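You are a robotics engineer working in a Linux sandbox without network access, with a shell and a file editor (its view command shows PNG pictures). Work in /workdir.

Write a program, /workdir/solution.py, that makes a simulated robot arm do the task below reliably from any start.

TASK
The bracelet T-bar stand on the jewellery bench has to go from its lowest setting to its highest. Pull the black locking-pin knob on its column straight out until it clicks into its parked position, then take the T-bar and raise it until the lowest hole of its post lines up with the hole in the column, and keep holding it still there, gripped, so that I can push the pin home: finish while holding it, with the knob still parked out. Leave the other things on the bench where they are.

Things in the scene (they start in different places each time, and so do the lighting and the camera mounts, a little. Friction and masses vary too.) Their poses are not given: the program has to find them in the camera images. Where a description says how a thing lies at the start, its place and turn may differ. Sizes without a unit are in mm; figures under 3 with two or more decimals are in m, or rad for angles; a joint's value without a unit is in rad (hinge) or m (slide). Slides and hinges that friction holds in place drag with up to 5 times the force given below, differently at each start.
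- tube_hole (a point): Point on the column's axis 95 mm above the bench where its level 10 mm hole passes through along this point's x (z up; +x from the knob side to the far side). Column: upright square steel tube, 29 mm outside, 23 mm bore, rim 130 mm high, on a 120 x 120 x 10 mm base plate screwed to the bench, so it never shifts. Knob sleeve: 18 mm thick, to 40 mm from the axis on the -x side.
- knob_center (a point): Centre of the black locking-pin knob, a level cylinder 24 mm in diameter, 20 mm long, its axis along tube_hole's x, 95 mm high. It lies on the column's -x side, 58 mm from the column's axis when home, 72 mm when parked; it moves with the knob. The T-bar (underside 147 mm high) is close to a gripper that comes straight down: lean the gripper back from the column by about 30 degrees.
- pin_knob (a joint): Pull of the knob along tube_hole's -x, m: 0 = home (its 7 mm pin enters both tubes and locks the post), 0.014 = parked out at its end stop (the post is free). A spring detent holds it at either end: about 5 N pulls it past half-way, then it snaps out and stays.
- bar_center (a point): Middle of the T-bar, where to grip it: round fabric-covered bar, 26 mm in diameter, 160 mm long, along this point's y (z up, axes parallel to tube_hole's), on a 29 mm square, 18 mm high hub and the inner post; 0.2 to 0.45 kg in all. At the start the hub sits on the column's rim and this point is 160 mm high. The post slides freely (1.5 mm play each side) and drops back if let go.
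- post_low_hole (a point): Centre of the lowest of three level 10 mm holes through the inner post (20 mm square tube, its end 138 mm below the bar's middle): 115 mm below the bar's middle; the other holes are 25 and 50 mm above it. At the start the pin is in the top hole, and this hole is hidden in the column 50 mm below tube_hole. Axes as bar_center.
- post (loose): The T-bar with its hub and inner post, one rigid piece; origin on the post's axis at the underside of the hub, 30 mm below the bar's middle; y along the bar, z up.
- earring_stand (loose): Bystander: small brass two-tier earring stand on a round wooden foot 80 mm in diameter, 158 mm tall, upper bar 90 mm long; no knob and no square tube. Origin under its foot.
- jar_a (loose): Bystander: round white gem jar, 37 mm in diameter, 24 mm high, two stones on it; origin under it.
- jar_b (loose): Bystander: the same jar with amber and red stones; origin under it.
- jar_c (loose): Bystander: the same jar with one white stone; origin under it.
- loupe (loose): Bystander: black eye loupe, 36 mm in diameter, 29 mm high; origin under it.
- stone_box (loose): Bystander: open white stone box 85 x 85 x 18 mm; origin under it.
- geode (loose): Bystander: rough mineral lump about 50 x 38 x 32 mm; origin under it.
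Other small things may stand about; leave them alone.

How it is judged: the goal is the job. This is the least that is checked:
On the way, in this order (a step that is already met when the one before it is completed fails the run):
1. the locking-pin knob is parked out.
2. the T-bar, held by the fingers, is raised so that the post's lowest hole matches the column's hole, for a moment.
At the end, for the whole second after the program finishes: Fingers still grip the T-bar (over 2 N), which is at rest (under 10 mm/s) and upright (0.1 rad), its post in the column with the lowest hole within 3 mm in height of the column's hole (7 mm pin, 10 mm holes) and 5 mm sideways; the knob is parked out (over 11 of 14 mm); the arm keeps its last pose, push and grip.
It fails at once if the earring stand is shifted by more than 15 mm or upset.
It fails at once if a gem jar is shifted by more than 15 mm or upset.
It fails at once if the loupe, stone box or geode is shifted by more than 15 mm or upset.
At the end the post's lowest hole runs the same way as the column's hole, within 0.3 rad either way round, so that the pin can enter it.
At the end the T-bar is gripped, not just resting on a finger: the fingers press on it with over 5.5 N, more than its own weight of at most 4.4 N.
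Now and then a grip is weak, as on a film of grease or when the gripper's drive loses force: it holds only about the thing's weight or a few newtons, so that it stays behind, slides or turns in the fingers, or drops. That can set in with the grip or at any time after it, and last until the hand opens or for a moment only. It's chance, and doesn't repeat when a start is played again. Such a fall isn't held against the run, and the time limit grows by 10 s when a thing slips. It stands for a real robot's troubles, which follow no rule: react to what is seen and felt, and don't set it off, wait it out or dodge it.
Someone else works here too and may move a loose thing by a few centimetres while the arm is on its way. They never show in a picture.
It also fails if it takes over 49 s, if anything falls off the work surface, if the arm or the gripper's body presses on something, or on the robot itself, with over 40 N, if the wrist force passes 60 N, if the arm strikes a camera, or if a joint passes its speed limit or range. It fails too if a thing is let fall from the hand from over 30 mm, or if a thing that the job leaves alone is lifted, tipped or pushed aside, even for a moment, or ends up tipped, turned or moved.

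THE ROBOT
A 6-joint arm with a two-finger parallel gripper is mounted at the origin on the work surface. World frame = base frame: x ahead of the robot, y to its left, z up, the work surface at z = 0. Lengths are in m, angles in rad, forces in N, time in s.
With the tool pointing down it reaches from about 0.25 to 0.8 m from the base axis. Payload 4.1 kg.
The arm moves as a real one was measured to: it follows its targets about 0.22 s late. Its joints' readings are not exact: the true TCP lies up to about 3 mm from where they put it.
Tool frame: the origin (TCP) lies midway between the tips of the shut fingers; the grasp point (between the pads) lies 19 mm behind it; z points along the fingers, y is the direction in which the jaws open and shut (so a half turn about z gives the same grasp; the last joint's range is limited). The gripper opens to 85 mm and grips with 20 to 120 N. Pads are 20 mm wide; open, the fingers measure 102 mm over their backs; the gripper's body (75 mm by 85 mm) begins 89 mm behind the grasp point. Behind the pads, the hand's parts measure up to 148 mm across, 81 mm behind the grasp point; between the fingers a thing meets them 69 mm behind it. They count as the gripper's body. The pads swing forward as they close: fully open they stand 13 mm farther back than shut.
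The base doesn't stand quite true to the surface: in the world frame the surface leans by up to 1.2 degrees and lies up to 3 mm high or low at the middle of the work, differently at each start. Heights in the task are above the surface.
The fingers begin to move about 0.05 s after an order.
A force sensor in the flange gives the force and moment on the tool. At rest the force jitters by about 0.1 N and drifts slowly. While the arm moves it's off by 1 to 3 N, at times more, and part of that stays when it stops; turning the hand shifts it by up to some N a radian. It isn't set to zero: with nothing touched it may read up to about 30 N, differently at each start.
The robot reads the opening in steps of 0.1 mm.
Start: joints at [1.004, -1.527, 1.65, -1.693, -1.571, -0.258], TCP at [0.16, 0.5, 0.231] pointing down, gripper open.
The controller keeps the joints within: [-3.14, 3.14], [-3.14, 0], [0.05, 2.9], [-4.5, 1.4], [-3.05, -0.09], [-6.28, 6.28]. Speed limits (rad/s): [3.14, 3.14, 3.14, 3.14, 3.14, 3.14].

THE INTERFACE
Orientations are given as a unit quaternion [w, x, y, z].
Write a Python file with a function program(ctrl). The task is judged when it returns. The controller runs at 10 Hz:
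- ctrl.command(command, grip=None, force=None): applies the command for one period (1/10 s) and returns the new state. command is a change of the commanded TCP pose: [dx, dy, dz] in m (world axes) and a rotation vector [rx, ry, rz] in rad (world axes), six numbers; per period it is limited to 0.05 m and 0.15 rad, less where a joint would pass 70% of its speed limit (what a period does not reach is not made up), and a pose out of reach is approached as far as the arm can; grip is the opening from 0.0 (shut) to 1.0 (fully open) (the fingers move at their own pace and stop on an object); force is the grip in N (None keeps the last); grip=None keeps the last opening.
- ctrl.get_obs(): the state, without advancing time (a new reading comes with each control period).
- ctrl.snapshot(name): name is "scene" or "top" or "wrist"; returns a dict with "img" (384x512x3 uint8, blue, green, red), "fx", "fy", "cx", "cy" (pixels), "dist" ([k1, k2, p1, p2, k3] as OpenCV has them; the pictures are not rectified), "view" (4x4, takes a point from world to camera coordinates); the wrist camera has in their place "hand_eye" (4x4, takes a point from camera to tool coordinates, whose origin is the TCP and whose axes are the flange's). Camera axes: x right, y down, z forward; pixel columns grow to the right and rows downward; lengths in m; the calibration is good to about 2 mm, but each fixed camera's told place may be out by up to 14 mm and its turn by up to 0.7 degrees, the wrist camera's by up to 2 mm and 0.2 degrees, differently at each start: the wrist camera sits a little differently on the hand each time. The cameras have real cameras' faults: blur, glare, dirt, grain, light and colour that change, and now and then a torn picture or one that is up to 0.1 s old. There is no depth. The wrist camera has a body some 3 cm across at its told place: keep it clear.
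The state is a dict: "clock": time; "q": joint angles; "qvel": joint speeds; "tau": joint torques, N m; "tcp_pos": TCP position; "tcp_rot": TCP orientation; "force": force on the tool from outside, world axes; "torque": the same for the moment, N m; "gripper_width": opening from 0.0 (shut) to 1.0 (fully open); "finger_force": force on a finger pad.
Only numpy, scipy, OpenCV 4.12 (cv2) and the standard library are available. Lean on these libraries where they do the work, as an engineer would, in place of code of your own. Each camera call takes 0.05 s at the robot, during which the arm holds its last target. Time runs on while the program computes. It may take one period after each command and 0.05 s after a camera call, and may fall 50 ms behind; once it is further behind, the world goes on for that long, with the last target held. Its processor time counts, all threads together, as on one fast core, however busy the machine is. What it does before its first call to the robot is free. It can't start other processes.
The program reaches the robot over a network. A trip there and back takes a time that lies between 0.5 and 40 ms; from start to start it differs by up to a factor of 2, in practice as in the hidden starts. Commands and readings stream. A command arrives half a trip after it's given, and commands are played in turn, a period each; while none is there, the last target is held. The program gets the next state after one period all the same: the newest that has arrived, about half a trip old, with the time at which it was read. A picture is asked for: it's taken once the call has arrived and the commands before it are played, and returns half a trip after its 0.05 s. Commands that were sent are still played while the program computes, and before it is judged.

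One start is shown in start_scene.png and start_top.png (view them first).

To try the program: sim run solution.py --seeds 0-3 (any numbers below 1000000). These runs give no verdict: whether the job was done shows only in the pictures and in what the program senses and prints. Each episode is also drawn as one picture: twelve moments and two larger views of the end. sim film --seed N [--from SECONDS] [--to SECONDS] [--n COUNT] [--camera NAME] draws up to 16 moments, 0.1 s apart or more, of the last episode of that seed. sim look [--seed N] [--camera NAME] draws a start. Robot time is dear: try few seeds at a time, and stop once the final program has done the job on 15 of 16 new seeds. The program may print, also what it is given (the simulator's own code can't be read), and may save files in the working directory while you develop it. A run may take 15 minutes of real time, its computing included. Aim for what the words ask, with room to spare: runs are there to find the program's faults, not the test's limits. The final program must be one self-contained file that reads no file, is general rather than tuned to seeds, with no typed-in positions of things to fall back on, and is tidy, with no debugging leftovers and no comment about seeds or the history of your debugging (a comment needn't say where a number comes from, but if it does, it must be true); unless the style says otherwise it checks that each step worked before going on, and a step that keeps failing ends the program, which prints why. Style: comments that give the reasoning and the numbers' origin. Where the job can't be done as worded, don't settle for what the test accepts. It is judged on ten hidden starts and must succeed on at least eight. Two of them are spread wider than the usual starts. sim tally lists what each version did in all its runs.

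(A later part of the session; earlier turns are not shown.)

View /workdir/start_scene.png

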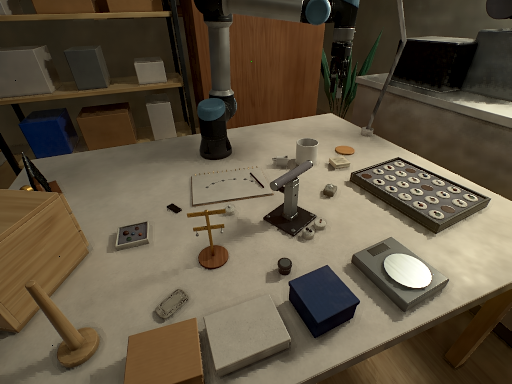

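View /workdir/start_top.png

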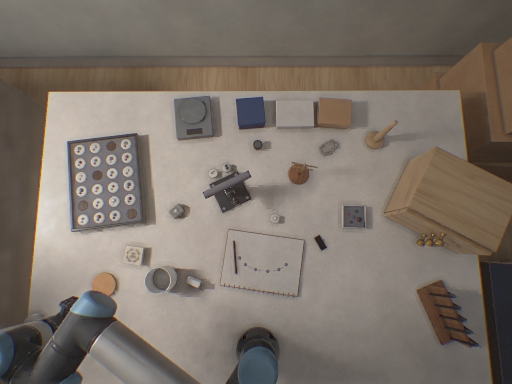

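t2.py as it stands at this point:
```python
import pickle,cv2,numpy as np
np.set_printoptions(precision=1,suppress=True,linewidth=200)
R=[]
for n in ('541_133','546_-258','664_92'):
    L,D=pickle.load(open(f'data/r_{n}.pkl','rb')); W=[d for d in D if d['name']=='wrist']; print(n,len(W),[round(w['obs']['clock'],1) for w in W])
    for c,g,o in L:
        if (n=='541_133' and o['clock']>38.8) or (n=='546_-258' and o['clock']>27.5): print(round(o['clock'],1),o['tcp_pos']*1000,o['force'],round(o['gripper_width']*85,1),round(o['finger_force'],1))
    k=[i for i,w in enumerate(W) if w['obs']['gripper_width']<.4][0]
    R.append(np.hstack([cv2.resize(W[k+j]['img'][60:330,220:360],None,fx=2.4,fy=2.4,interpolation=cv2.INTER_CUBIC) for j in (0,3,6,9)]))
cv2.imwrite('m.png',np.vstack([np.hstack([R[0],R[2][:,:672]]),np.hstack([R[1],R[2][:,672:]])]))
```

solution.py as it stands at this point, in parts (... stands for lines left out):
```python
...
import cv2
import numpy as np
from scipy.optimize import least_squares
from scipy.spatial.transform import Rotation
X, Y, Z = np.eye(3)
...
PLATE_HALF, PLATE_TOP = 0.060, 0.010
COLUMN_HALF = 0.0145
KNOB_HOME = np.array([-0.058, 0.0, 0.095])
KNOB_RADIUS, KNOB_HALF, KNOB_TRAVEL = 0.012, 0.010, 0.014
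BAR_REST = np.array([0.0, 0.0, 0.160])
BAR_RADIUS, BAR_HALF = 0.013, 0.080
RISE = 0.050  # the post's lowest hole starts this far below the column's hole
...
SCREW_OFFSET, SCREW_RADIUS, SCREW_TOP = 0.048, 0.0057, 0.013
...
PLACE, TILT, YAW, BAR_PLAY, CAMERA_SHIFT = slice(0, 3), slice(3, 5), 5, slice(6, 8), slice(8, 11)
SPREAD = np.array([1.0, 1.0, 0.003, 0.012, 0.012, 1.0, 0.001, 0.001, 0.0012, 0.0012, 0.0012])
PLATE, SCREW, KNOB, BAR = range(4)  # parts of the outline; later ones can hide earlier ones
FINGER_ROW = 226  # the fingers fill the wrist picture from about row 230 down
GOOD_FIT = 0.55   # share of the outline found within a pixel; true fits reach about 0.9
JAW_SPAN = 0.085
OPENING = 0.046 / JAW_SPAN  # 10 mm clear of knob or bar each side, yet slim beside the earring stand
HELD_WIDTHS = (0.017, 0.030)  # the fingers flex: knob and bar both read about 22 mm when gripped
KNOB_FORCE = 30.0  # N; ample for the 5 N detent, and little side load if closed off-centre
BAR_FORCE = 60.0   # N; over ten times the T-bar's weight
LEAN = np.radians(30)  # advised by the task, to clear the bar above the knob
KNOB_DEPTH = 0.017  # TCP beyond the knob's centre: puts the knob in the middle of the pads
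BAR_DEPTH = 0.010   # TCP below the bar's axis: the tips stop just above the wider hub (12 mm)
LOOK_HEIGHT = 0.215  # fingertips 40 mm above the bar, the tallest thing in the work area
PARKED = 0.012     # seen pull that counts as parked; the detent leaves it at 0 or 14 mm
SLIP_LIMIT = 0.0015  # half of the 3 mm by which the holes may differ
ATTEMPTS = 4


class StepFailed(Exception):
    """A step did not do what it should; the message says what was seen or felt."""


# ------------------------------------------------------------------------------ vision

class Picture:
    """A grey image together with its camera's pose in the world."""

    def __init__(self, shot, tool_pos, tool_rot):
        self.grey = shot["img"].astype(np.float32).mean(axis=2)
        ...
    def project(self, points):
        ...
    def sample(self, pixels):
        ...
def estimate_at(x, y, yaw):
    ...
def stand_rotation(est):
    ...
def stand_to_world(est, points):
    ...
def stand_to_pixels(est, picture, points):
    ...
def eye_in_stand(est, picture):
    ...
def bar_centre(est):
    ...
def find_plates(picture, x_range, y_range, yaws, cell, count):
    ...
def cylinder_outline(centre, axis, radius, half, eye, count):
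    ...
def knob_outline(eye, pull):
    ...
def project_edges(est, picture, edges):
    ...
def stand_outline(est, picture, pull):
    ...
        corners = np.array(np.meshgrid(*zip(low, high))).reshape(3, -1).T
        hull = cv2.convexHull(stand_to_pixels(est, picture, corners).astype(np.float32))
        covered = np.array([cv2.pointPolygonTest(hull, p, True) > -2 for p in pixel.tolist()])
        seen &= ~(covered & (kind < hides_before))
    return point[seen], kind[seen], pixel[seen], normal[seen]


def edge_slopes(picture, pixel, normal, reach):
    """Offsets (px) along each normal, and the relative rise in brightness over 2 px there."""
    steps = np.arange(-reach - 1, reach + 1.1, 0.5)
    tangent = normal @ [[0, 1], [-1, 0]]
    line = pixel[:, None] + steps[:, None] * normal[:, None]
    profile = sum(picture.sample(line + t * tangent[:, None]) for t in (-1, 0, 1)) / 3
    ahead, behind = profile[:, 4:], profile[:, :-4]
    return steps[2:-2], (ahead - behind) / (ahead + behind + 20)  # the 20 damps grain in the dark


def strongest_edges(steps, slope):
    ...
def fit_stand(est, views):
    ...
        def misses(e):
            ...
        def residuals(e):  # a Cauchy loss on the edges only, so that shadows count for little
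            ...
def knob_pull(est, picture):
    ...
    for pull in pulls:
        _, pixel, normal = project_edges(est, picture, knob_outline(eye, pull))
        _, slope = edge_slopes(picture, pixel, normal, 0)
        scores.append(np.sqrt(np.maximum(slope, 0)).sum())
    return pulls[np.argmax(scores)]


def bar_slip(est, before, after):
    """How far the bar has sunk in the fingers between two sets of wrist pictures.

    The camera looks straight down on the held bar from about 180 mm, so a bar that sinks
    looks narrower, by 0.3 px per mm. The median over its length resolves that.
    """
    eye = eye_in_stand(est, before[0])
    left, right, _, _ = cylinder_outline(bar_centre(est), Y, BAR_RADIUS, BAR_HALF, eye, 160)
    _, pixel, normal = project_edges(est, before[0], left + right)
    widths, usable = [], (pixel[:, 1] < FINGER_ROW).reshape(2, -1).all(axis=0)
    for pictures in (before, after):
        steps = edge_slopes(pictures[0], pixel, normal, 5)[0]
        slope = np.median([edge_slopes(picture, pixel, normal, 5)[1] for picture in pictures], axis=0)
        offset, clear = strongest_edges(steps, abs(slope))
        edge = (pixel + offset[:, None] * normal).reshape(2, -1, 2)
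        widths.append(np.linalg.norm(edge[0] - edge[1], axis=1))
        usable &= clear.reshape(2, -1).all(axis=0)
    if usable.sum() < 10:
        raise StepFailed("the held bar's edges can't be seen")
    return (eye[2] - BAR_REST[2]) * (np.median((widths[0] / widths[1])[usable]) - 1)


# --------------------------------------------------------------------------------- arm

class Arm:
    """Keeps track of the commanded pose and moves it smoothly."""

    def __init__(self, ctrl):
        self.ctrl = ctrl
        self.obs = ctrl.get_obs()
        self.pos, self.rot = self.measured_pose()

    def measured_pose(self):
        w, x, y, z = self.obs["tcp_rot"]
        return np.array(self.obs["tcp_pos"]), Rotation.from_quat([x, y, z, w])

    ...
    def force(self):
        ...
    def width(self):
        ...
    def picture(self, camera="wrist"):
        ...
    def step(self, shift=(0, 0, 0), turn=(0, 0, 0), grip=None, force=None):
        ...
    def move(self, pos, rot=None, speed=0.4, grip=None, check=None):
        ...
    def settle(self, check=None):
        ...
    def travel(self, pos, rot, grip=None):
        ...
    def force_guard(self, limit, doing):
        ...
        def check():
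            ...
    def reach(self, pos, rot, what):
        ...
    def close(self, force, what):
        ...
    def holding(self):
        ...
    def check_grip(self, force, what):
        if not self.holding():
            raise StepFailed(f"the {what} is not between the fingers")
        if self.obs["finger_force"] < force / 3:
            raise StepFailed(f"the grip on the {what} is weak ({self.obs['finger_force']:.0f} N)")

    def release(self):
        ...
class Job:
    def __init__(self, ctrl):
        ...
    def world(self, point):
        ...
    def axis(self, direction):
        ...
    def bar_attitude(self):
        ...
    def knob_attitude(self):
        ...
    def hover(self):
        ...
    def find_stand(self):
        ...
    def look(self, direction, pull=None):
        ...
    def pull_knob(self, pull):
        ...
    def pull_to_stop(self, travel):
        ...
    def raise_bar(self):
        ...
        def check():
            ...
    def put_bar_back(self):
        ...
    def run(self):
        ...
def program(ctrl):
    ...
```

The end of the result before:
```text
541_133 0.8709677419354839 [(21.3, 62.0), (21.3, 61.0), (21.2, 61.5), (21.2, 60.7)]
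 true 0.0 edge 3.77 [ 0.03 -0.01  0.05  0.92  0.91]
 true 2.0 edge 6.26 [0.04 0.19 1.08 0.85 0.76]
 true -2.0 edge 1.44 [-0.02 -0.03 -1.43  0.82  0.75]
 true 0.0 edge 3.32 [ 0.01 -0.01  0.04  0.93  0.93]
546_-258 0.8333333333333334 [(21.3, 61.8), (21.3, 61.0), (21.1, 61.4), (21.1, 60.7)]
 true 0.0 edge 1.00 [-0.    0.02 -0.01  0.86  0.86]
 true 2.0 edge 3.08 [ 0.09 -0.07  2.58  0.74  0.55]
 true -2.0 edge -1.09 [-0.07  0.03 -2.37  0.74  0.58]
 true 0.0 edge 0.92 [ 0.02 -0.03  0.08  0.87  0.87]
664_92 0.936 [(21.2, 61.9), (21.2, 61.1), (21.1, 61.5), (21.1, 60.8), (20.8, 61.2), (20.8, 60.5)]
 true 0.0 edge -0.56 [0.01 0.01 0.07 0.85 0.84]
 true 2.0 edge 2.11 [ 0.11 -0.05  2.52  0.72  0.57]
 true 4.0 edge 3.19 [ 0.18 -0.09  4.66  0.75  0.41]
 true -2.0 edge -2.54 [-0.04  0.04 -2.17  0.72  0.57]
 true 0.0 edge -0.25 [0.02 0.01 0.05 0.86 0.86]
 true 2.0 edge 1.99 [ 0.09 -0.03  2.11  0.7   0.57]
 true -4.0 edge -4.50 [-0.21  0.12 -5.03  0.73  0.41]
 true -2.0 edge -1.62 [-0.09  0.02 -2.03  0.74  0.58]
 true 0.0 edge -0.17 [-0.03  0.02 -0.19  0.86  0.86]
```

```bash
cd /workdir; python3 - <<'E'
s=open('solution.py').read()
a=s.index('def bar_slip'); b=s.index('# ------------------------------------------------------------------------------'+'--- arm')
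s=s[:a]+'''def bar_slip(est, before, after):
    """How far the bar has sunk in the fingers between two sets of wrist pictures.

    A firmly held bar stands still in the wrist picture. Its fabric is unrolled from the first
    set, and from the second for a range of depths; the depth at which the weave matches wins.
    """
    cell, margin = 0.00025, 6  # half a pixel; the margin allows for the post's 1.5 mm of play
    # The top of the bar, from behind the fingers to short of the glinting end cap.
    across, along = np.meshgrid(np.arange(-0.011, 0.011, cell), np.arange(-0.012, 0.076, cell))
    angle = across / BAR_RADIUS
    surface = bar_centre(est) + np.dstack([BAR_RADIUS * np.sin(angle), along, BAR_RADIUS * np.cos(angle)])
    pixels, lowered = (stand_to_pixels(est, before[0], surface.reshape(-1, 3) - drop * Z)
                       .reshape(angle.shape + (2,)).astype(np.float32) for drop in (0.0, BAR_DEPTH))

    def weave(pictures):  # the median drops a torn picture, the band-pass drops the shading
        grey = np.log(np.median([picture.grey for picture in pictures], axis=0) + 10)
        return cv2.GaussianBlur(grey, (0, 0), 0.6) - cv2.GaussianBlur(grey, (0, 0), 2.0)

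    def unroll(image, drop):
        patch = cv2.remap(image, pixels + (lowered - pixels) * np.float32(drop / BAR_DEPTH), None, cv2.INTER_CUBIC)
        return patch - patch.mean(axis=0)  # lengthwise streaks look the same at every depth

    reference, now = unroll(weave(before), 0.0)[margin:-margin, margin:-margin], weave(after)
    drops = np.arange(-4, 25) * 0.0005  # any farther down and the bar is out of the pads
    scores = [cv2.matchTemplate(unroll(now, drop), reference, cv2.TM_CCOEFF_NORMED).max() for drop in drops]
    if max(scores) < 0.3:
        raise StepFailed("the bar no longer looks as it did when it was gripped")
    return drops[np.argmax(scores)]


'''+s[b:]
s=s.replace('< force / 3:','< 0.6 * force:  # a sound grip reads about what was ordered')
s=s.replace('SLIP_LIMIT = 0.0015  # half of the 3 mm by which the holes may differ','SLIP_LIMIT = 0.0012  # well inside the 3 mm by which the holes may differ')
s=s.replace('''def edge_slopes(''','''def edge_slopes(''')
open('solution.py','w').write(s)
E
cat > t4.py <<'E'
import pickle,cv2,numpy as np,time,sys
import solution
from solution import *
mt=cv2.matchTemplate; SC=[]
def spy(*a):
    r=mt(*a); SC.append(r.max()); return r
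cv2.matchTemplate=spy
def pic(d):
    o=d['obs']; return Picture(d,o['tcp_pos'],Rotation.from_quat(o['tcp_rot'],scalar_first=True))
for n in ('541_133','546_-258','664_92'):
    L,D=pickle.load(open(f'data/r_{n}.pkl','rb')); W=[d for d in D if d['name']=='wrist']
    o=W[3]['obs']; R=Rotation.from_quat(o['tcp_rot'],scalar_first=True).as_matrix()
    est,q=fit_stand(estimate_at(*o['tcp_pos'][:2],np.arctan2(R[1,0],R[0,0])-np.pi/2),[(pic(W[3]),0.014)])
    G=[W[i:i+3] for i in range(4,len(W),3)]; P=[[pic(d) for d in g] for g in G]
    print(n,[knob_pull(est,pic(W[k])) for k in (1,3,9)])
    for i in range(0,len(G),2):
        for j in range(i+1,len(G),2):
            SC.clear(); t=time.process_time(); s=bar_slip(est,P[i],P[j])
            print(' true %.1f got %.2f  %.2fs'%((G[j-1][0]['obs']['tcp_pos'][2]-G[i][0]['obs']['tcp_pos'][2])*1000,s*1000,time.process_time()-t),np.round(SC,2)[::2])
E
python3 t4.py
```

```text
541_133 [np.float64(0.0), np.float64(0.014), np.float64(0.014)]
 true 0.0 got 0.00  0.13s [0.91 0.95 0.96 0.94 0.9  0.86 0.86 0.79 0.7  0.61 0.54 0.49 0.46 0.44
 0.43]
 true 2.0 got 1.00  0.12s [0.83 0.84 0.86 0.87 0.87 0.84 0.81 0.8  0.79 0.74 0.67 0.61 0.56 0.52
 0.5 ]
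 true 0.0 got 0.00  0.13s [0.91 0.95 0.97 0.95 0.91 0.87 0.86 0.81 0.74 0.67 0.61 0.57 0.54 0.52
 0.5 ]
546_-258 [np.float64(0.0), np.float64(0.014), np.float64(0.014)]
 true 0.0 got 0.00  0.11s [0.73 0.77 0.79 0.77 0.72 0.69 0.64 0.58 0.44 0.3  0.24 0.24 0.24 0.23
 0.22]
 true 2.0 got 2.00  0.12s [0.56 0.59 0.63 0.66 0.68 0.67 0.64 0.61 0.58 0.53 0.43 0.33 0.26 0.21
 0.19]
 true 0.0 got 0.00  0.11s [0.72 0.78 0.79 0.77 0.72 0.69 0.65 0.59 0.49 0.38 0.3  0.26 0.25 0.26
 0.26]
664_92 [np.float64(0.0), np.float64(0.014), np.float64(0.014)]
 true 0.0 got 0.00  0.11s [0.71 0.76 0.78 0.76 0.71 0.67 0.63 0.58 0.52 0.47 0.42 0.37 0.34 0.34
 0.34]
 true 2.0 got 2.50  0.11s [0.51 0.52 0.57 0.61 0.64 0.65 0.65 0.63 0.61 0.58 0.56 0.54 0.5  0.44
 0.39]
 true 4.0 got 5.50  0.11s [0.37 0.44 0.51 0.56 0.59 0.64 0.67 0.69 0.68 0.64 0.61 0.6  0.58 0.55
 0.5 ]
 true 0.0 got 0.00  0.11s [0.71 0.76 0.79 0.76 0.72 0.67 0.62 0.58 0.52 0.47 0.43 0.4  0.38 0.37
 0.37]
 true 2.0 got 2.00  0.11s [0.54 0.57 0.61 0.64 0.66 0.65 0.63 0.6  0.58 0.54 0.49 0.45 0.41 0.4
 0.38]
 true 0.0 got 0.00  0.11s [0.77 0.79 0.81 0.78 0.72 0.69 0.66 0.59 0.5  0.41 0.36 0.34 0.33 0.31
 0.31]
```

```bash
cd /workdir; python3 - <<'E'
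s=open('solution.py').read()
s=s.replace('''    def weave(pictures):  # the median drops a torn picture, the band-pass drops the shading
        grey = np.log(np.median([picture.grey for picture in pictures], axis=0) + 10)
        return cv2.GaussianBlur(grey, (0, 0), 0.6) - cv2.GaussianBlur(grey, (0, 0), 2.0)
''','''    def weave(pictures):
        """The median drops a torn picture and the band-pass the shading. Evening out the contrast
        keeps the fingers' shadows, which stay with the hand, from outvoting the fabric."""
        grey = np.median([picture.grey for picture in pictures], axis=0)
        detail = cv2.GaussianBlur(grey, (0, 0), 0.6) - cv2.GaussianBlur(grey, (0, 0), 1.5)
        return detail / np.sqrt(cv2.GaussianBlur(detail ** 2, (0, 0), 2.5) + 0.01)
''')
open('solution.py','w').write(s)
E
python3 t4.py | paste -sd' ' | sed 's/ true/\ntrue/g'
```

```text
541_133 [np.float64(0.0), np.float64(0.014), np.float64(0.014)] 
true 0.0 got 0.00  0.12s [0.7  0.87 0.95 0.88 0.71 0.55 0.44 0.39 0.28 0.21 0.17 0.13 0.12 0.1  0.08] 
true 2.0 got 2.00  0.12s [0.41 0.49 0.63 0.77 0.83 0.78 0.64 0.5  0.39 0.35 0.27 0.21 0.18 0.14  0.11] 
true 0.0 got 0.00  0.12s [0.7  0.87 0.95 0.88 0.71 0.56 0.43 0.38 0.28 0.21 0.19 0.16 0.13 0.11  0.1 ] 546_-258 [np.float64(0.0), np.float64(0.014), np.float64(0.014)] 
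true 0.0 got 0.00  0.11s [0.58 0.62 0.67 0.63 0.57 0.51 0.41 0.35 0.29 0.23 0.17 0.16 0.14 0.12  0.11] 
true 2.0 got 2.50  0.11s [0.38 0.45 0.5  0.55 0.56 0.53 0.51 0.46 0.38 0.34 0.29 0.24 0.19 0.13  0.11] 
true 0.0 got 0.00  0.11s [0.58 0.63 0.67 0.63 0.57 0.52 0.43 0.36 0.31 0.24 0.18 0.13 0.12 0.12  0.12] 664_92 [np.float64(0.0), np.float64(0.014), np.float64(0.014)] 
true 0.0 got 0.00  0.11s [0.52 0.61 0.67 0.62 0.52 0.41 0.3  0.25 0.2  0.16 0.13 0.11 0.09 0.07  0.05] 
true 2.0 got 2.00  0.11s [0.25 0.32 0.42 0.51 0.56 0.53 0.46 0.38 0.29 0.25 0.21 0.17 0.15 0.12  0.08] 
true 4.0 got 4.50  0.11s [0.17 0.19 0.23 0.3  0.42 0.51 0.58 0.55 0.47 0.38 0.27 0.24 0.2  0.15  0.13] 
true 0.0 got 0.00  0.11s [0.48 0.59 0.65 0.6  0.52 0.4  0.3  0.24 0.2  0.16 0.13 0.1  0.07 0.06  0.04] 
true 2.0 got 2.00  0.11s [0.23 0.3  0.4  0.49 0.55 0.53 0.45 0.37 0.27 0.23 0.19 0.16 0.13 0.1  0.08] 
true 0.0 got 0.00  0.11s [0.52 0.61 0.66 0.6  0.51 0.39 0.3  0.25 0.21 0.14 0.12 0.1  0.09 0.06  0.05]
```

```bash
cd /workdir; sed -i 's/if max(scores) < 0.3:/if max(scores) < 0.2:  # unrelated fabric scores about 0.1, the same fabric 0.5 or more/' solution.py
cat >> rec.py <<'E'
_fs=fit_stand; _Q=[]
def fit_stand(e,v):
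    r=_fs(e,v); _Q.append(round(float(r[1]),2)); return r
_kp=knob_pull; _K=[]
def knob_pull(e,p):
    r=_kp(e,p); _K.append(round(r*1000)); return r
_mt=cv2.matchTemplate; _N=[0]
def _spy(*a):
    r=_mt(*a); _N[0]=max(_N[0],float(r.max())); return r
cv2.matchTemplate=_spy
_p2=program
def program(ctrl):
    try: _p2(ctrl)
    finally: print('fits',_Q,'pulls',_K,'ncc %.2f'%_N[0])
E
cat > fault.py <<'E'

_S={'n':0,'z':None,'was':False,'done':set()}
def _fault(s,c,g,f):
    o=s.c.get_obs(); held=o['finger_force']>10
    if held and not _S['was']: _S['n']+=1; _S['z']=o['tcp_pos'].copy()
    _S['was']=held; n=_S['n']; z0=np.zeros(6)
    if held and n not in _S['done']:
        d=o['tcp_pos']-_S['z']; left=o['tcp_pos'][1]>0.1
        if not left and n==1 and np.linalg.norm(c)>0:
            _S['done'].add(n); print('inject: knob stays behind'); return c,0.33,f
        if n==(2 if left else 3) and d[2]>(0.005 if left else 0.002):
            _S['done'].add(n)
            for i in range(3): o=s.c.command(z0,0.36)
            for i in range(3): o=s.c.command(z0,0.0)
            print('inject: hidden slide %.1f'%((o['tcp_pos'][2]-_S['z'][2])*1000))
        if left and n==3 and d[2]>0.024:
            _S['done'].add(n); print('inject: drop')
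            for i in range(3): o=s.c.command(z0,0.36)
            s.c.command(z0,0.0)
    return c,g,f
E
cat solution.py rec.py fault.py > dev.py; sim run dev.py --seeds 25,8
```

```text
seed 25: ran (46.65 s, 0.99 s of it while the program computed)
  peaks (forces smoothed over 0.04 s; joint_speed as a share of its limit): {'wrist_N': 13.68, 'joint_speed': 0.39}
  printed:
    inject: knob stays behind
    The knob is only 0 mm out.
    inject: hidden slide 5.5
    Try 1 to raise the bar failed: the bar slid 5.5 mm in the fingers.
    Holding the T-bar 50.1 mm up with 61 N; the knob is parked and the pin can be pushed home.
    rec 544_-9
    fits [0.92, 0.57, 0.47, 0.91, 0.9, 0.94, 0.85, 0.97, 0.96] pulls [0, 0, 0, 0, 14, 14, 14, 14, 14] ncc 0.89
seed 8: ran (39.65 s, 0.92 s of it while the program computed)
  peaks (forces smoothed over 0.04 s; joint_speed as a share of its limit): {'wrist_N': 25.27, 'joint_speed': 0.42}
  printed:
    inject: hidden slide 15.0
    Try 1 to raise the bar failed: the bar slid 12.0 mm in the fingers.
    inject: drop
    Try 2 to raise the bar failed: the bar is not between the fingers.
    Holding the T-bar 50.1 mm up with 61 N; the knob is parked and the pin can be pushed home.
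    rec 439_299
    fits [0.98, 0.54, 0.52, 0.99, 0.92, 0.94, 0.94, 0.94] pulls [0, 0, 14, 14, 14, 14, 14, 14, 14] ncc 0.96
seed 8 drawn, picture: /workdir/pics/film_9_8.png
seed 25 drawn, picture: /workdir/pics/film_9_25.png
2 run
```

View /workdir/pics/film_9_25.png

View /workdir/pics/film_9_8.png

```bash
cd /workdir; sim film --seed 25 --from 6 --to 12 --n 6 --camera top; python3 -c "
import pickle,numpy as np
np.set_printoptions(precision=2,suppress=True,linewidth=200)
for n in ('439_299','544_-9','664_92','546_-258'):
  L,D=pickle.load(open(f'data/r_{n}.pkl','rb')); q=np.array([o['q'] for c,g,o in L]); print(q.min(0),q.max(0))
  if n=='544_-9':
    for c,g,o in L:
      if o['clock']<24: print('%.1f'%o['clock'],(o['tcp_pos']*1000).round(1),o['force'].round(1),round(o['gripper_width']*85),end=' | ' )
    print()
" | cut -c1-14000
```

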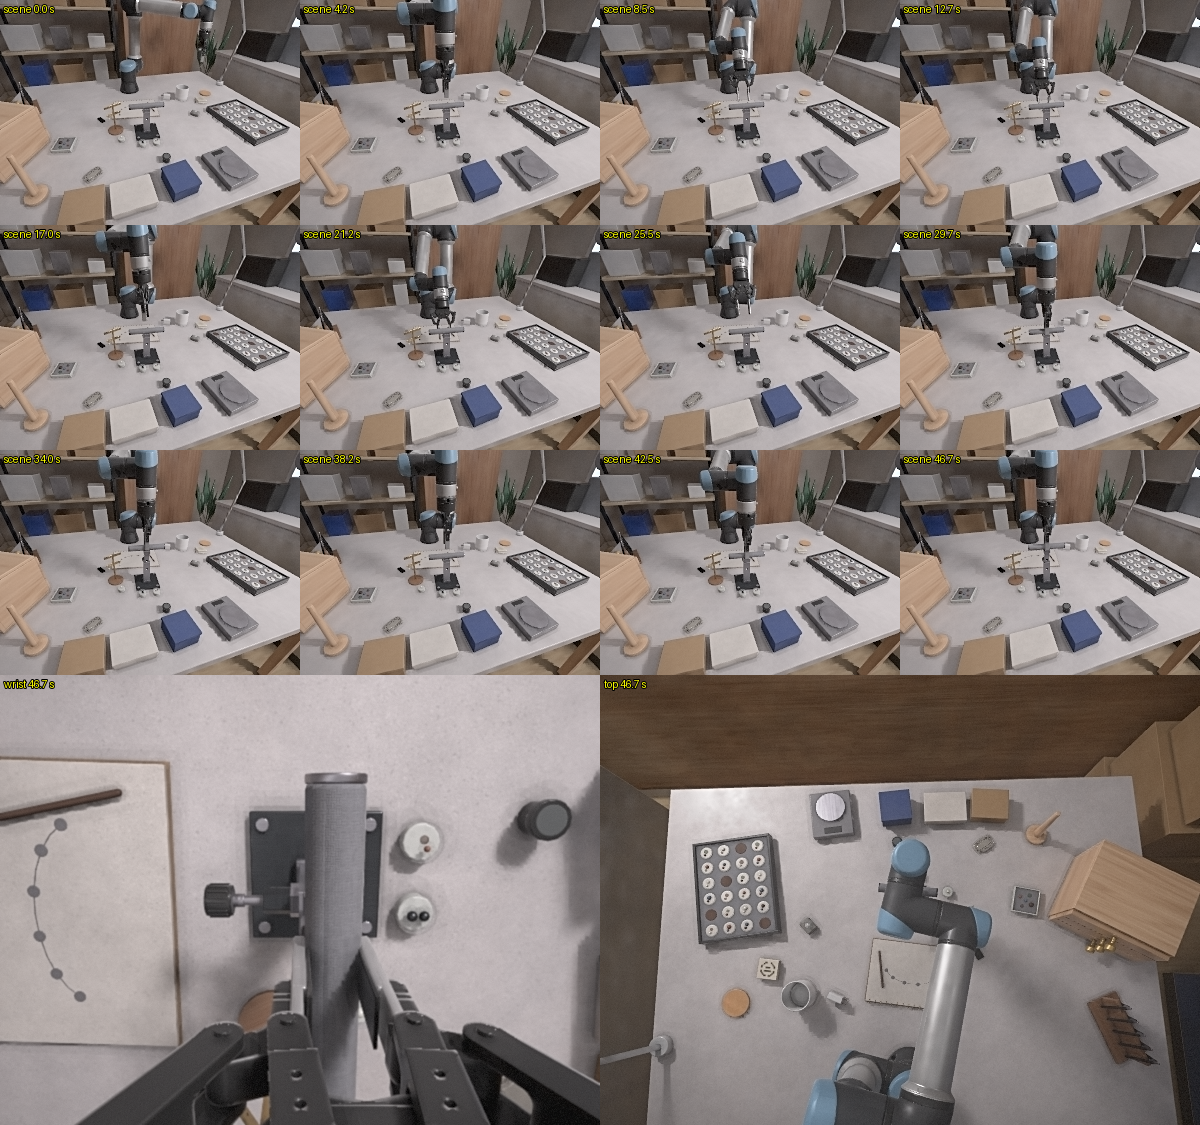

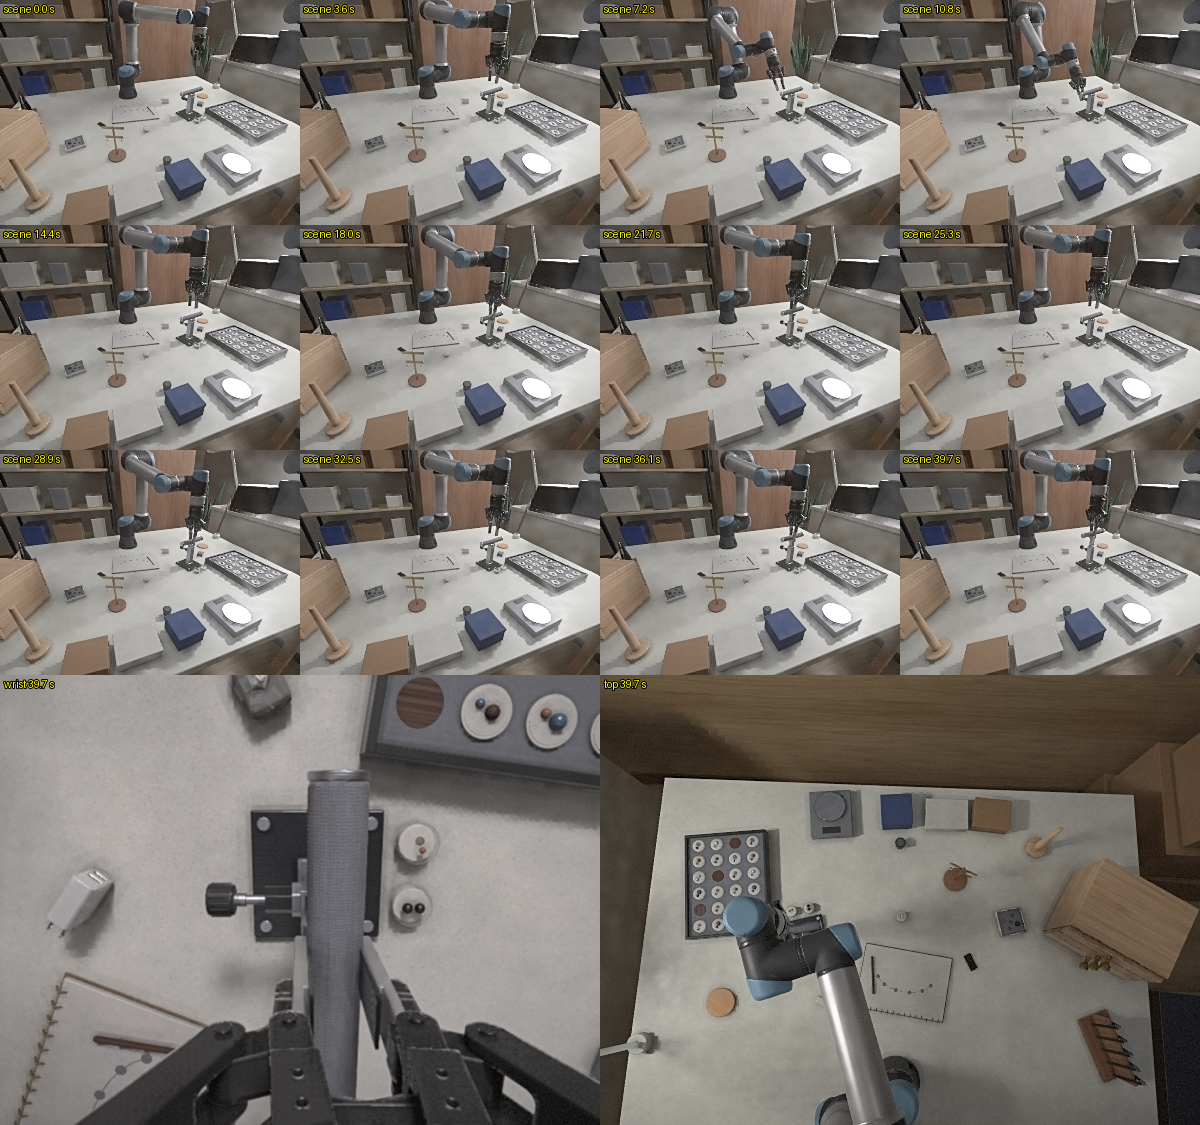

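```text
picture: /workdir/pics/part_0_25.png
[ 0.28 -1.93  1.65 -2.91 -1.65 -1.49] [ 1.   -1.46  2.5  -1.69 -1.47  0.14]
[-0.4  -1.97  1.62 -2.87 -1.58 -1.75] [ 1.   -1.43  2.51 -1.69 -1.39 -0.22]
0.2 [159.6 500.1 231.2] [  1.2 -10.9   0.5] 84 | 0.3 [159.9 499.7 231.1] [  1.  -10.9   0.5] 70 | 0.4 [161.4 497.6 231.1] [  0.7 -10.2   0.5] 56 | 0.5 [164.9 492.7 230.9] [ 1.  -9.6  0.9] 46 | 0.6 [171.  484.4 230.7] [ 0.1 -9.7  0.8] 46 | 0.7 [179.7 472.4 230.4] [ 0.5 -9.9  2. ] 46 | 0.8 [190.9 457.  230. ] [  0.1 -11.8   0.5] 46 | 0.9 [204.7 438.2 229.5] [  0.2 -10.5   0.4] 46 | 1.0 [220.6 416.3 228.8] [  0.6 -10.7   2. ] 46 | 1.1 [238.4 391.8 228.1] [  0.8 -10.1   0.9] 46 | 1.2 [257.9 365.  227.2] [  0.1 -10.4   1. ] 46 | 1.3 [278.7 336.2 226.3] [ 0.1 -9.3  0.4] 46 | 1.4 [300.5 306.1 225.3] [  0.  -10.9  -0.2] 46 | 1.5 [322.8 275.  224.2] [-0.1 -9.8  1.1] 46 | 1.6 [345.4 243.4 223.2] [  0.9 -10.8   1.6] 46 | 1.7 [367.9 211.8 222.1] [  1.2 -10.9   2. ] 46 | 1.8 [389.9 180.6 221.2] [  0.3 -11.7   1.8] 46 | 1.9 [411.2 150.3 220.3] [  1.8 -10.1   2.2] 46 | 2.0 [431.4 121.4 219.5] [  2.  -11.7   2.2] 46 | 2.1 [450.2  94.3 218.7] [  1.9 -10.1   0.9] 46 | 2.2 [467.3  69.5 217.9] [  1.1 -11.1   1.8] 46 | 2.3 [482.5  47.4 217.2] [  2.  -11.4   0.8] 46 | 2.4 [495.5  28.4 216.6] [  1.1 -11.7   0.8] 46 | 2.5 [506.1  12.8 216. ] [  1.  -11.1   0.7] 46 | 2.6 [514.2   1.  215.6] [  0.7 -11.5   1. ] 46 | 2.7 [519.6  -7.1 215.2] [  1.  -11.6   0.7] 46 | 2.8 [522.6 -11.5 215.1] [  1.  -11.4   0.7] 46 | 2.9 [524.  -13.6 215. ] [  0.6 -10.8   1. ] 46 | 3.0 [524.6 -14.4 215. ] [  0.6 -10.9   1. ] 46 | 3.1 [524.8 -14.8 215. ] [  0.7 -10.7   1. ] 46 | 3.2 [524.9 -14.9 215. ] [  0.8 -10.7   0.8] 46 | 3.3 [525. -15. 215.] [  0.7 -10.9   0.9] 46 | 3.8 [525. -15. 215.] [  0.5 -10.9   1. ] 46 | 3.9 [525.5 -14.9 215. ] [  0.1 -10.8   0.9] 46 | 4.0 [527.8 -14.4 215. ] [ -0.2 -11.1   0.6] 46 | 4.0 [532.1 -13.4 214.9] [  0.8 -10.8   0.8] 46 | 4.2 [536.6 -12.4 214.8] [  0.6 -11.5   1.3] 46 | 4.2 [539.7 -11.7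 214.7] [  0.6 -11.    1.2] 46 | 4.3 [541.3 -11.4 214.6] [  0.4 -11.4   1.3] 46 | 4.5 [541.9 -11.2 214.6] [  0.4 -11.1   1.4] 46 | 4.5 [542.2 -11.1 214.6] [  0.3 -11.2   1.3] 46 | 4.7 [542.3 -11.1 214.6] [  0.3 -11.    1.2] 46 | 4.9 [542.4 -11.1 214.6] [  0.3 -11.    1.2] 46 | 5.0 [542.3 -11.1 214.6] [  0.5 -11.1   1.1] 46 | 5.1 [541.9 -11.  214.6] [  0.6 -11.2   1. ] 46 | 5.2 [540.9 -10.9 214.6] [  0.9 -10.6   1.1] 46 | 5.3 [539.3 -10.7 214.6] [  1.4 -11.2   1.3] 46 | 5.4 [537.  -10.4 214.6] [  1.7 -10.5   0.5] 46 | 5.5 [534.  -10.1 214.7] [  1.3 -11.4   0.5] 46 | 5.6 [530.5  -9.7 214.8] [  1.4 -11.2   0.5] 46 | 5.7 [526.5  -9.2 214.9] [  1.7 -11.2   1.2] 46 | 5.8 [522.1  -8.7 215. ] [  0.9 -11.8   0.6] 46 | 5.9 [517.5  -8.1 215.1] [  0.9 -10.6   0.3] 46 | 6.0 [512.7  -7.5 215.2] [  1.2 -10.5   0.7] 46 | 6.1 [508.   -6.8 215.3] [  0.5 -10.4   0.8] 46 | 6.2 [503.3  -6.2 215.3] [  0.9 -10.2   1.2] 46 | 6.3 [498.9  -5.6 215.3] [  0.9 -10.4   0.6] 46 | 6.4 [494.9  -5.  215.3] [  1.4 -10.5   0.4] 46 | 6.5 [491.3  -4.5 215.4] [  1.6 -10.8   0.9] 46 | 6.6 [488.4  -4.1 215.4] [  1.1 -10.9   0.5] 46 | 6.7 [486.1  -3.7 215.4] [  1.2 -10.4   1.2] 46 | 6.8 [484.5  -3.5 215.4] [ 1.1 -9.9  1. ] 46 | 6.9 [483.   -3.4 213.3] [  1.2 -10.4   1.8] 46 | 7.0 [479.5  -3.1 203.7] [  1.4 -10.3   2.7] 46 | 7.1 [473.4  -2.6 185.3] [  1.4 -10.5   0.9] 46 | 7.2 [466.4  -1.9 165.7] [  1.9 -10.4   0.8] 46 | 7.3 [461.5  -1.3 152.6] [ 1.2 -9.9  0.3] 46 | 7.4 [459.   -0.9 146.4] [  0.6 -10.6   0.5] 46 | 7.5 [458.   -0.8 143.8] [  1.2 -10.1   1. ] 46 | 7.6 [457.5  -0.7 142.7] [  1.2 -10.5   0.9] 46 | 7.7 [457.3  -0.7 142.2] [  1.2 -10.1   0.9] 46 | 7.8 [457.3  -0.7 142. ] [  1.3 -10.2   1.3] 46 | 7.9 [457.2  -0.7 142. ] [  1.1 -10.3   1.1] 46 | 8.2 [457.2  -0.7 141.9] [  1.1 -10.2   1.2] 46 | 8.3 [457.3  -0.7 141.7] [  1.3 -10.2   1.4] 46 | 8.4 [457.9  -0.8 140.9] [  1.4 -10.2   1.2] 46 | 8.5 [459.1  -0.9 138.8] [  0.7 -10.2   1.4] 46 | 8.6 [461.2  -1.1 135.3] [  0.7 -10.1   1.2] 46 | 8.7 [463.9  -1.4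 130.5] [  0.8 -10.5   1.6] 46 | 8.8 [467.3  -1.7 124.7] [  0.7 -10.3   1.5] 46 | 8.9 [471.2  -2.  118.1] [  1.7 -10.9   1. ] 46 | 9.0 [475.2  -2.4 111. ] [  1.3 -10.    0.9] 46 | 9.1 [479.2  -2.8 104. ] [  1.3 -10.8   0.9] 46 | 9.2 [482.9  -3.1  97.4] [  0.8 -10.3   1. ] 46 | 9.3 [486.2  -3.4  91.7] [  0.9 -10.2   0.6] 46 | 9.4 [488.8  -3.6  87. ] [  1.1 -10.4   1.2] 46 | 9.5 [490.6  -3.7  83.7] [ 0.8 -9.8  1.1] 46 | 9.6 [491.6  -3.8  81.9] [  0.7 -10.2   0.9] 46 | 9.7 [492.1  -3.9  81.2] [  0.6 -10.3   1. ] 46 | 9.8 [492.3  -3.9  80.8] [  0.9 -10.3   1. ] 46 | 9.9 [492.4  -3.9  80.6] [  0.9 -10.6   1.2] 46 | 10.0 [492.4  -3.9  80.6] [  0.8 -10.4   1.3] 46 | 10.1 [492.5  -3.9  80.6] [  0.8 -10.4   1. ] 45 | 10.2 [492.5  -3.9  80.6] [  0.8 -10.5   1.1] 31 | 10.3 [492.5  -3.5  80.6] [-8.4 -5.1  9.7] 22 | 10.4 [492.5  -3.5  80.7] [-6.7 -5.7  8. ] 22 | 10.5 [492.5  -3.5  80.7] [-6.7 -5.8  8. ] 22 | 10.6 [492.5  -3.5  80.7] [-6.7 -5.7  8. ] 22 | 10.7 [492.5  -3.5  80.7] [-3.7 -6.2  5. ] 22 | 10.8 [492.3  -3.9  80.6] [  1.1 -10.2   1.1] 28 | 10.9 [491.7  -3.8  80.6] [  0.9 -10.2   1.3] 28 | 11.0 [490.8  -3.7  80.6] [  0.9 -10.3   1. ] 28 | 11.1 [489.9  -3.6  80.6] [  1.1 -10.4   0.6] 28 | 11.2 [489.   -3.5  80.6] [  1.3 -10.4   1.1] 28 | 11.3 [488.   -3.4  80.6] [  1.2 -10.    0.8] 28 | 11.4 [487.   -3.3  80.7] [  1.7 -10.1   1.1] 28 | 11.5 [486.   -3.1  80.7] [  1.6 -10.5   0.9] 28 | 11.6 [485.   -3.   80.7] [  1.5 -10.5   1. ] 28 | 11.7 [484.   -2.9  80.7] [  1.9 -10.3   1. ] 28 | 11.8 [483.   -2.8  80.7] [  1.7 -10.3   1. ] 28 | 11.9 [482.   -2.7  80.7] [  1.6 -10.3   0.9] 28 | 12.0 [481.   -2.6  80.8] [  1.6 -10.5   0.8] 28 | 12.1 [480.2  -2.5  80.8] [  1.4 -10.5   0.5] 29 | 12.2 [479.6  -2.4  80.8] [  1.6 -10.3   0.5] 43 | 12.3 [479.4  -2.4  80.8] [  1.5 -10.3   0.3] 46 | 12.4 [479.2  -2.4  80.8] [  1.5 -10.5   0.1] 46 | 12.5 [478.6  -2.3  81.6] [  1.7 -10.7   0.2] 46 | 12.6 [476.4  -2.   85.5] [  1.6 -10.8  -0.1] 46 | 12.7 [471.7  -1.5  94.1] [  1.6 -10.4  -0.3] 46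 | 12.8 [465.3  -0.8 106.3] [  2.3 -10.5   0.2] 46 | 12.9 [458.2  -0.  119.6] [  1.4 -10.9   1.2] 46 | 13.0 [452.2   0.8 130.5] [  1.  -10.2   0.3] 46 | 13.1 [448.8   1.3 137.8] [  0.4 -10.2   0.6] 46 | 13.2 [448.8   1.4 144.2] [ 0.6 -9.9 -0.2] 46 | 13.3 [452.2   1.  153.3] [ 1.1 -9.9  0. ] 46 | 13.4 [458.4   0.3 165.6] [  0.5 -10.4   0.5] 46 | 13.5 [465.8  -0.5 179.8] [  0.7 -10.4   0.9] 46 | 13.6 [473.1  -1.3 193.4] [  0.8 -10.9   0.6] 46 | 13.7 [478.7  -1.8 204.1] [  1.  -10.3   0.9] 46 | 13.8 [482.1  -2.1 210.4] [  1.  -10.3   0.8] 46 | 13.9 [484.   -2.3 213.3] [ 0.3 -9.6  0.2] 46 | 14.0 [485.6  -2.4 214.5] [  0.2 -10.4   0. ] 46 | 14.1 [487.5  -2.6 215. ] [  0.1 -10.3   0.5] 46 | 14.2 [489.9  -2.9 215.1] [  0.2 -10.    0.3] 46 | 14.3 [493.   -3.2 215.1] [ 1.4 -9.8  1.3] 46 | 14.4 [496.6  -3.7 215.1] [  1.  -10.    1.3] 46 | 14.5 [500.7  -4.2 215.1] [  0.9 -10.7   1.3] 46 | 14.6 [505.2  -4.8 215.1] [  0.9 -10.1   1.2] 46 | 14.7 [509.9  -5.4 215. ] [ -0.1 -11.3   0.7] 46 | 14.8 [514.7  -6.  215. ] [  0.2 -10.6   0.2] 46 | 14.9 [519.5  -6.5 214.9] [  0.5 -10.2   0.7] 46 | 15.0 [524.1  -7.1 214.8] [  1.6 -10.    1.3] 46 | 15.1 [528.5  -7.6 214.7] [  0.5 -10.3   0.6] 46 | 15.2 [532.4  -8.  214.6] [  0.5 -11.7   1.3] 46 | 15.3 [535.9  -8.3 214.5] [  0.8 -10.6   1.3] 46 | 15.4 [538.8  -8.6 214.4] [  0.5 -10.8   1.1] 46 | 15.5 [541.1  -8.8 214.4] [  1.2 -11.1   1.2] 46 | 15.6 [542.6  -9.  214.3] [  0.7 -11.2   1.1] 46 | 15.7 [543.5  -9.  214.3] [  0.8 -11.    1. ] 46 | 15.8 [543.9  -9.1 214.3] [  0.4 -11.    1.2] 46 | 15.9 [544.   -9.1 214.3] [  0.4 -10.7   1. ] 46 | 16.0 [544.1  -9.1 214.3] [  0.5 -11.    0.7] 46 | 16.3 [544.1  -9.1 214.4] [  0.4 -10.9   0.5] 46 | 16.4 [544.   -9.1 214.3] [  0.5 -10.5   0.8] 46 | 16.5 [543.7  -9.1 214.3] [  0.9 -10.9   0.8] 46 | 16.6 [542.7  -8.9 214.3] [  1.3 -10.7   0.4] 46 | 16.7 [541.   -8.8 214.4] [  1.4 -10.8   1.2] 46 | 16.8 [538.7  -8.5 214.4] [  1.2 -10.5   1. ] 46 | 16.9 [535.7  -8.2 214.5] [  1.7 -10.6   1. ] 46 | 17.0 [532.2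  -7.9 214.6] [  1.6 -10.9   0.8] 46 | 17.1 [528.2  -7.5 214.7] [  1.8 -10.    0.6] 46 | 17.2 [523.8  -7.  214.8] [  1.8 -10.6   0.8] 46 | 17.3 [519.1  -6.5 214.9] [  2.1 -10.6  -0.6] 46 | 17.4 [514.4  -6.  215. ] [  1.3 -10.9   0.6] 46 | 17.5 [509.6  -5.4 215.1] [  0.6 -10.1   0.6] 46 | 17.6 [504.9  -4.9 215.1] [  1.7 -11.1   1.1] 46 | 17.7 [500.5  -4.3 215.2] [  1.7 -10.7   0.5] 46 | 17.8 [496.5  -3.8 215.2] [  2. -11.   0.] 46 | 17.9 [492.9  -3.4 215.2] [  0.7 -10.5   0.8] 46 | 18.0 [489.9  -3.  215.3] [  1.4 -10.3   0.4] 46 | 18.1 [487.6  -2.7 215.3] [  1.8 -10.2   0.8] 46 | 18.2 [486.   -2.5 215.3] [  1.7 -10.3   1. ] 46 | 18.3 [484.5  -2.4 213.2] [ 2.  -9.8  1.6] 46 | 18.4 [481.   -2.2 203.5] [  1.9 -10.9   2.4] 46 | 18.5 [474.9  -1.7 185.2] [ 1.9 -9.8  0.8] 46 | 18.6 [468.   -1.  165.6] [ 0.4 -9.8  0.3] 46 | 18.7 [463.1  -0.4 152.4] [  0.6 -10.5  -0.5] 46 | 18.8 [460.6  -0.1 146.2] [  1.2 -10.9   0.6] 46 | 18.9 [459.6   0.1 143.7] [  1.4 -10.4   0.8] 46 | 19.0 [459.1   0.2 142.5] [  1.4 -10.3   1. ] 46 | 19.1 [458.9   0.2 142.1] [  1.2 -10.6   1.2] 46 | 19.2 [458.9   0.2 141.9] [  1.3 -10.3   1.5] 46 | 19.3 [458.8   0.2 141.8] [  1.3 -10.3   1.5] 46 | 19.6 [458.8   0.2 141.8] [  1.1 -10.4   1.5] 46 | 19.7 [458.9   0.2 141.6] [  1.4 -10.4   1.2] 46 | 19.8 [459.4   0.1 140.7] [  0.8 -10.1   1.3] 46 | 19.9 [460.6  -0.  138.6] [ 1.2 -9.9  1. ] 46 | 20.0 [462.6  -0.3 135.2] [ 1.1 -9.9  1. ] 46 | 20.1 [465.2  -0.7 130.4] [  1.6 -10.3   1.7] 46 | 20.2 [468.5  -1.1 124.6] [  0.8 -10.    1.3] 46 | 20.3 [472.1  -1.5 118. ] [  1.1 -10.8   0.9] 46 | 20.4 [476.  -2. 111.] [  1.  -10.4   1.6] 46 | 20.5 [479.8  -2.5 104. ] [ 1.2 -9.7  1.5] 46 | 20.6 [483.4  -2.9  97.4] [  1.  -10.1   0.9] 46 | 20.7 [486.5  -3.3  91.6] [  1.1 -10.3   1.5] 46 | 20.8 [489.   -3.6  87. ] [  1.  -10.4   0.6] 46 | 20.9 [490.7  -3.8  83.7] [  0.7 -10.6   0.8] 46 | 21.0 [491.6  -3.9  81.9] [  1.  -10.1   1.1] 46 | 21.1 [492.1  -4.   81.1] [  1.  -10.4   1.3] 46 | 21.2 [492.3  -4.   80.8] [  0.7 -10.5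   1.4] 46 | 21.3 [492.4  -4.   80.6] [  0.8 -10.4   1.4] 46 | 21.4 [492.4  -4.   80.6] [  0.9 -10.2   1.3] 46 | 21.5 [492.4  -4.   80.6] [  1.1 -10.3   1.3] 45 | 21.6 [492.5  -4.   80.6] [  1.1 -10.1   1.2] 31 | 21.7 [492.5  -3.5  80.6] [-8.9 -4.2 10.6] 22 | 21.8 [492.5  -3.5  80.7] [-7.5 -4.8  9. ] 22 | 21.9 [492.5  -3.5  80.7] [-7.4 -4.8  9. ] 22 | 22.0 [492.5  -3.5  80.7] [-7.3 -4.7  8.9] 22 | 22.1 [492.5  -3.5  80.7] [-7.2 -4.9  8.8] 22 | 22.2 [492.4  -3.5  80.7] [ 0.4 -6.1  4.1] 22 | 22.3 [492.   -3.5  80.8] [ 8.2 -6.9 -1.2] 22 | 22.4 [491.2  -3.4  80.8] [ 8.5 -6.8 -1.3] 22 | 22.5 [490.3  -3.3  80.8] [ 8.2 -6.7 -1.4] 22 | 22.6 [489.3  -3.2  80.8] [ 8.1 -6.7 -0.7] 22 | 22.7 [488.3  -3.1  80.9] [ 7.6 -7.1 -0.5] 22 | 22.8 [487.3  -2.9  80.9] [ 6.9 -6.7 -0.2] 22 | 22.9 [486.3  -2.8  80.9] [ 6.  -6.5  0.1] 22 | 23.0 [485.2  -2.7  80.8] [ 4.7 -6.2  0.8] 22 | 23.1 [484.2  -2.6  80.9] [ 3.8 -6.   1.3] 22 | 23.2 [483.2  -2.5  80.9] [ 2.5 -6.2  1.7] 22 | 23.3 [482.2  -2.4  80.9] [ 1.9 -6.   2.6] 22 | 23.4 [481.2  -2.2  80.9] [ 1.1 -6.2  3.2] 22 | 23.5 [480.3  -2.1  80.9] [ 1.4 -6.   2.1] 22 | 23.6 [479.6  -2.5  80.8] [  1.5 -10.4   1.5] 37 | 23.7 [479.3  -2.5  80.8] [  1.5 -10.2   1.1] 46 | 23.8 [479.2  -2.5  80.8] [  1.5 -10.4   0.9] 46 | 23.9 [478.6  -2.4  81.6] [  1.7 -10.2   0.5] 46 | 24.0 [476.3  -2.2  85.5] [  1.3 -10.5  -0.2] 46 | 
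[-0.11 -1.61  1.22 -2.86 -1.61 -1.54] [ 1.   -1.14  2.17 -1.62 -1.47  0.07]
[-1.12 -1.93  1.44 -2.29 -1.58 -2.65] [ 1.   -1.29  2.08 -1.64 -1.07 -0.26]
```

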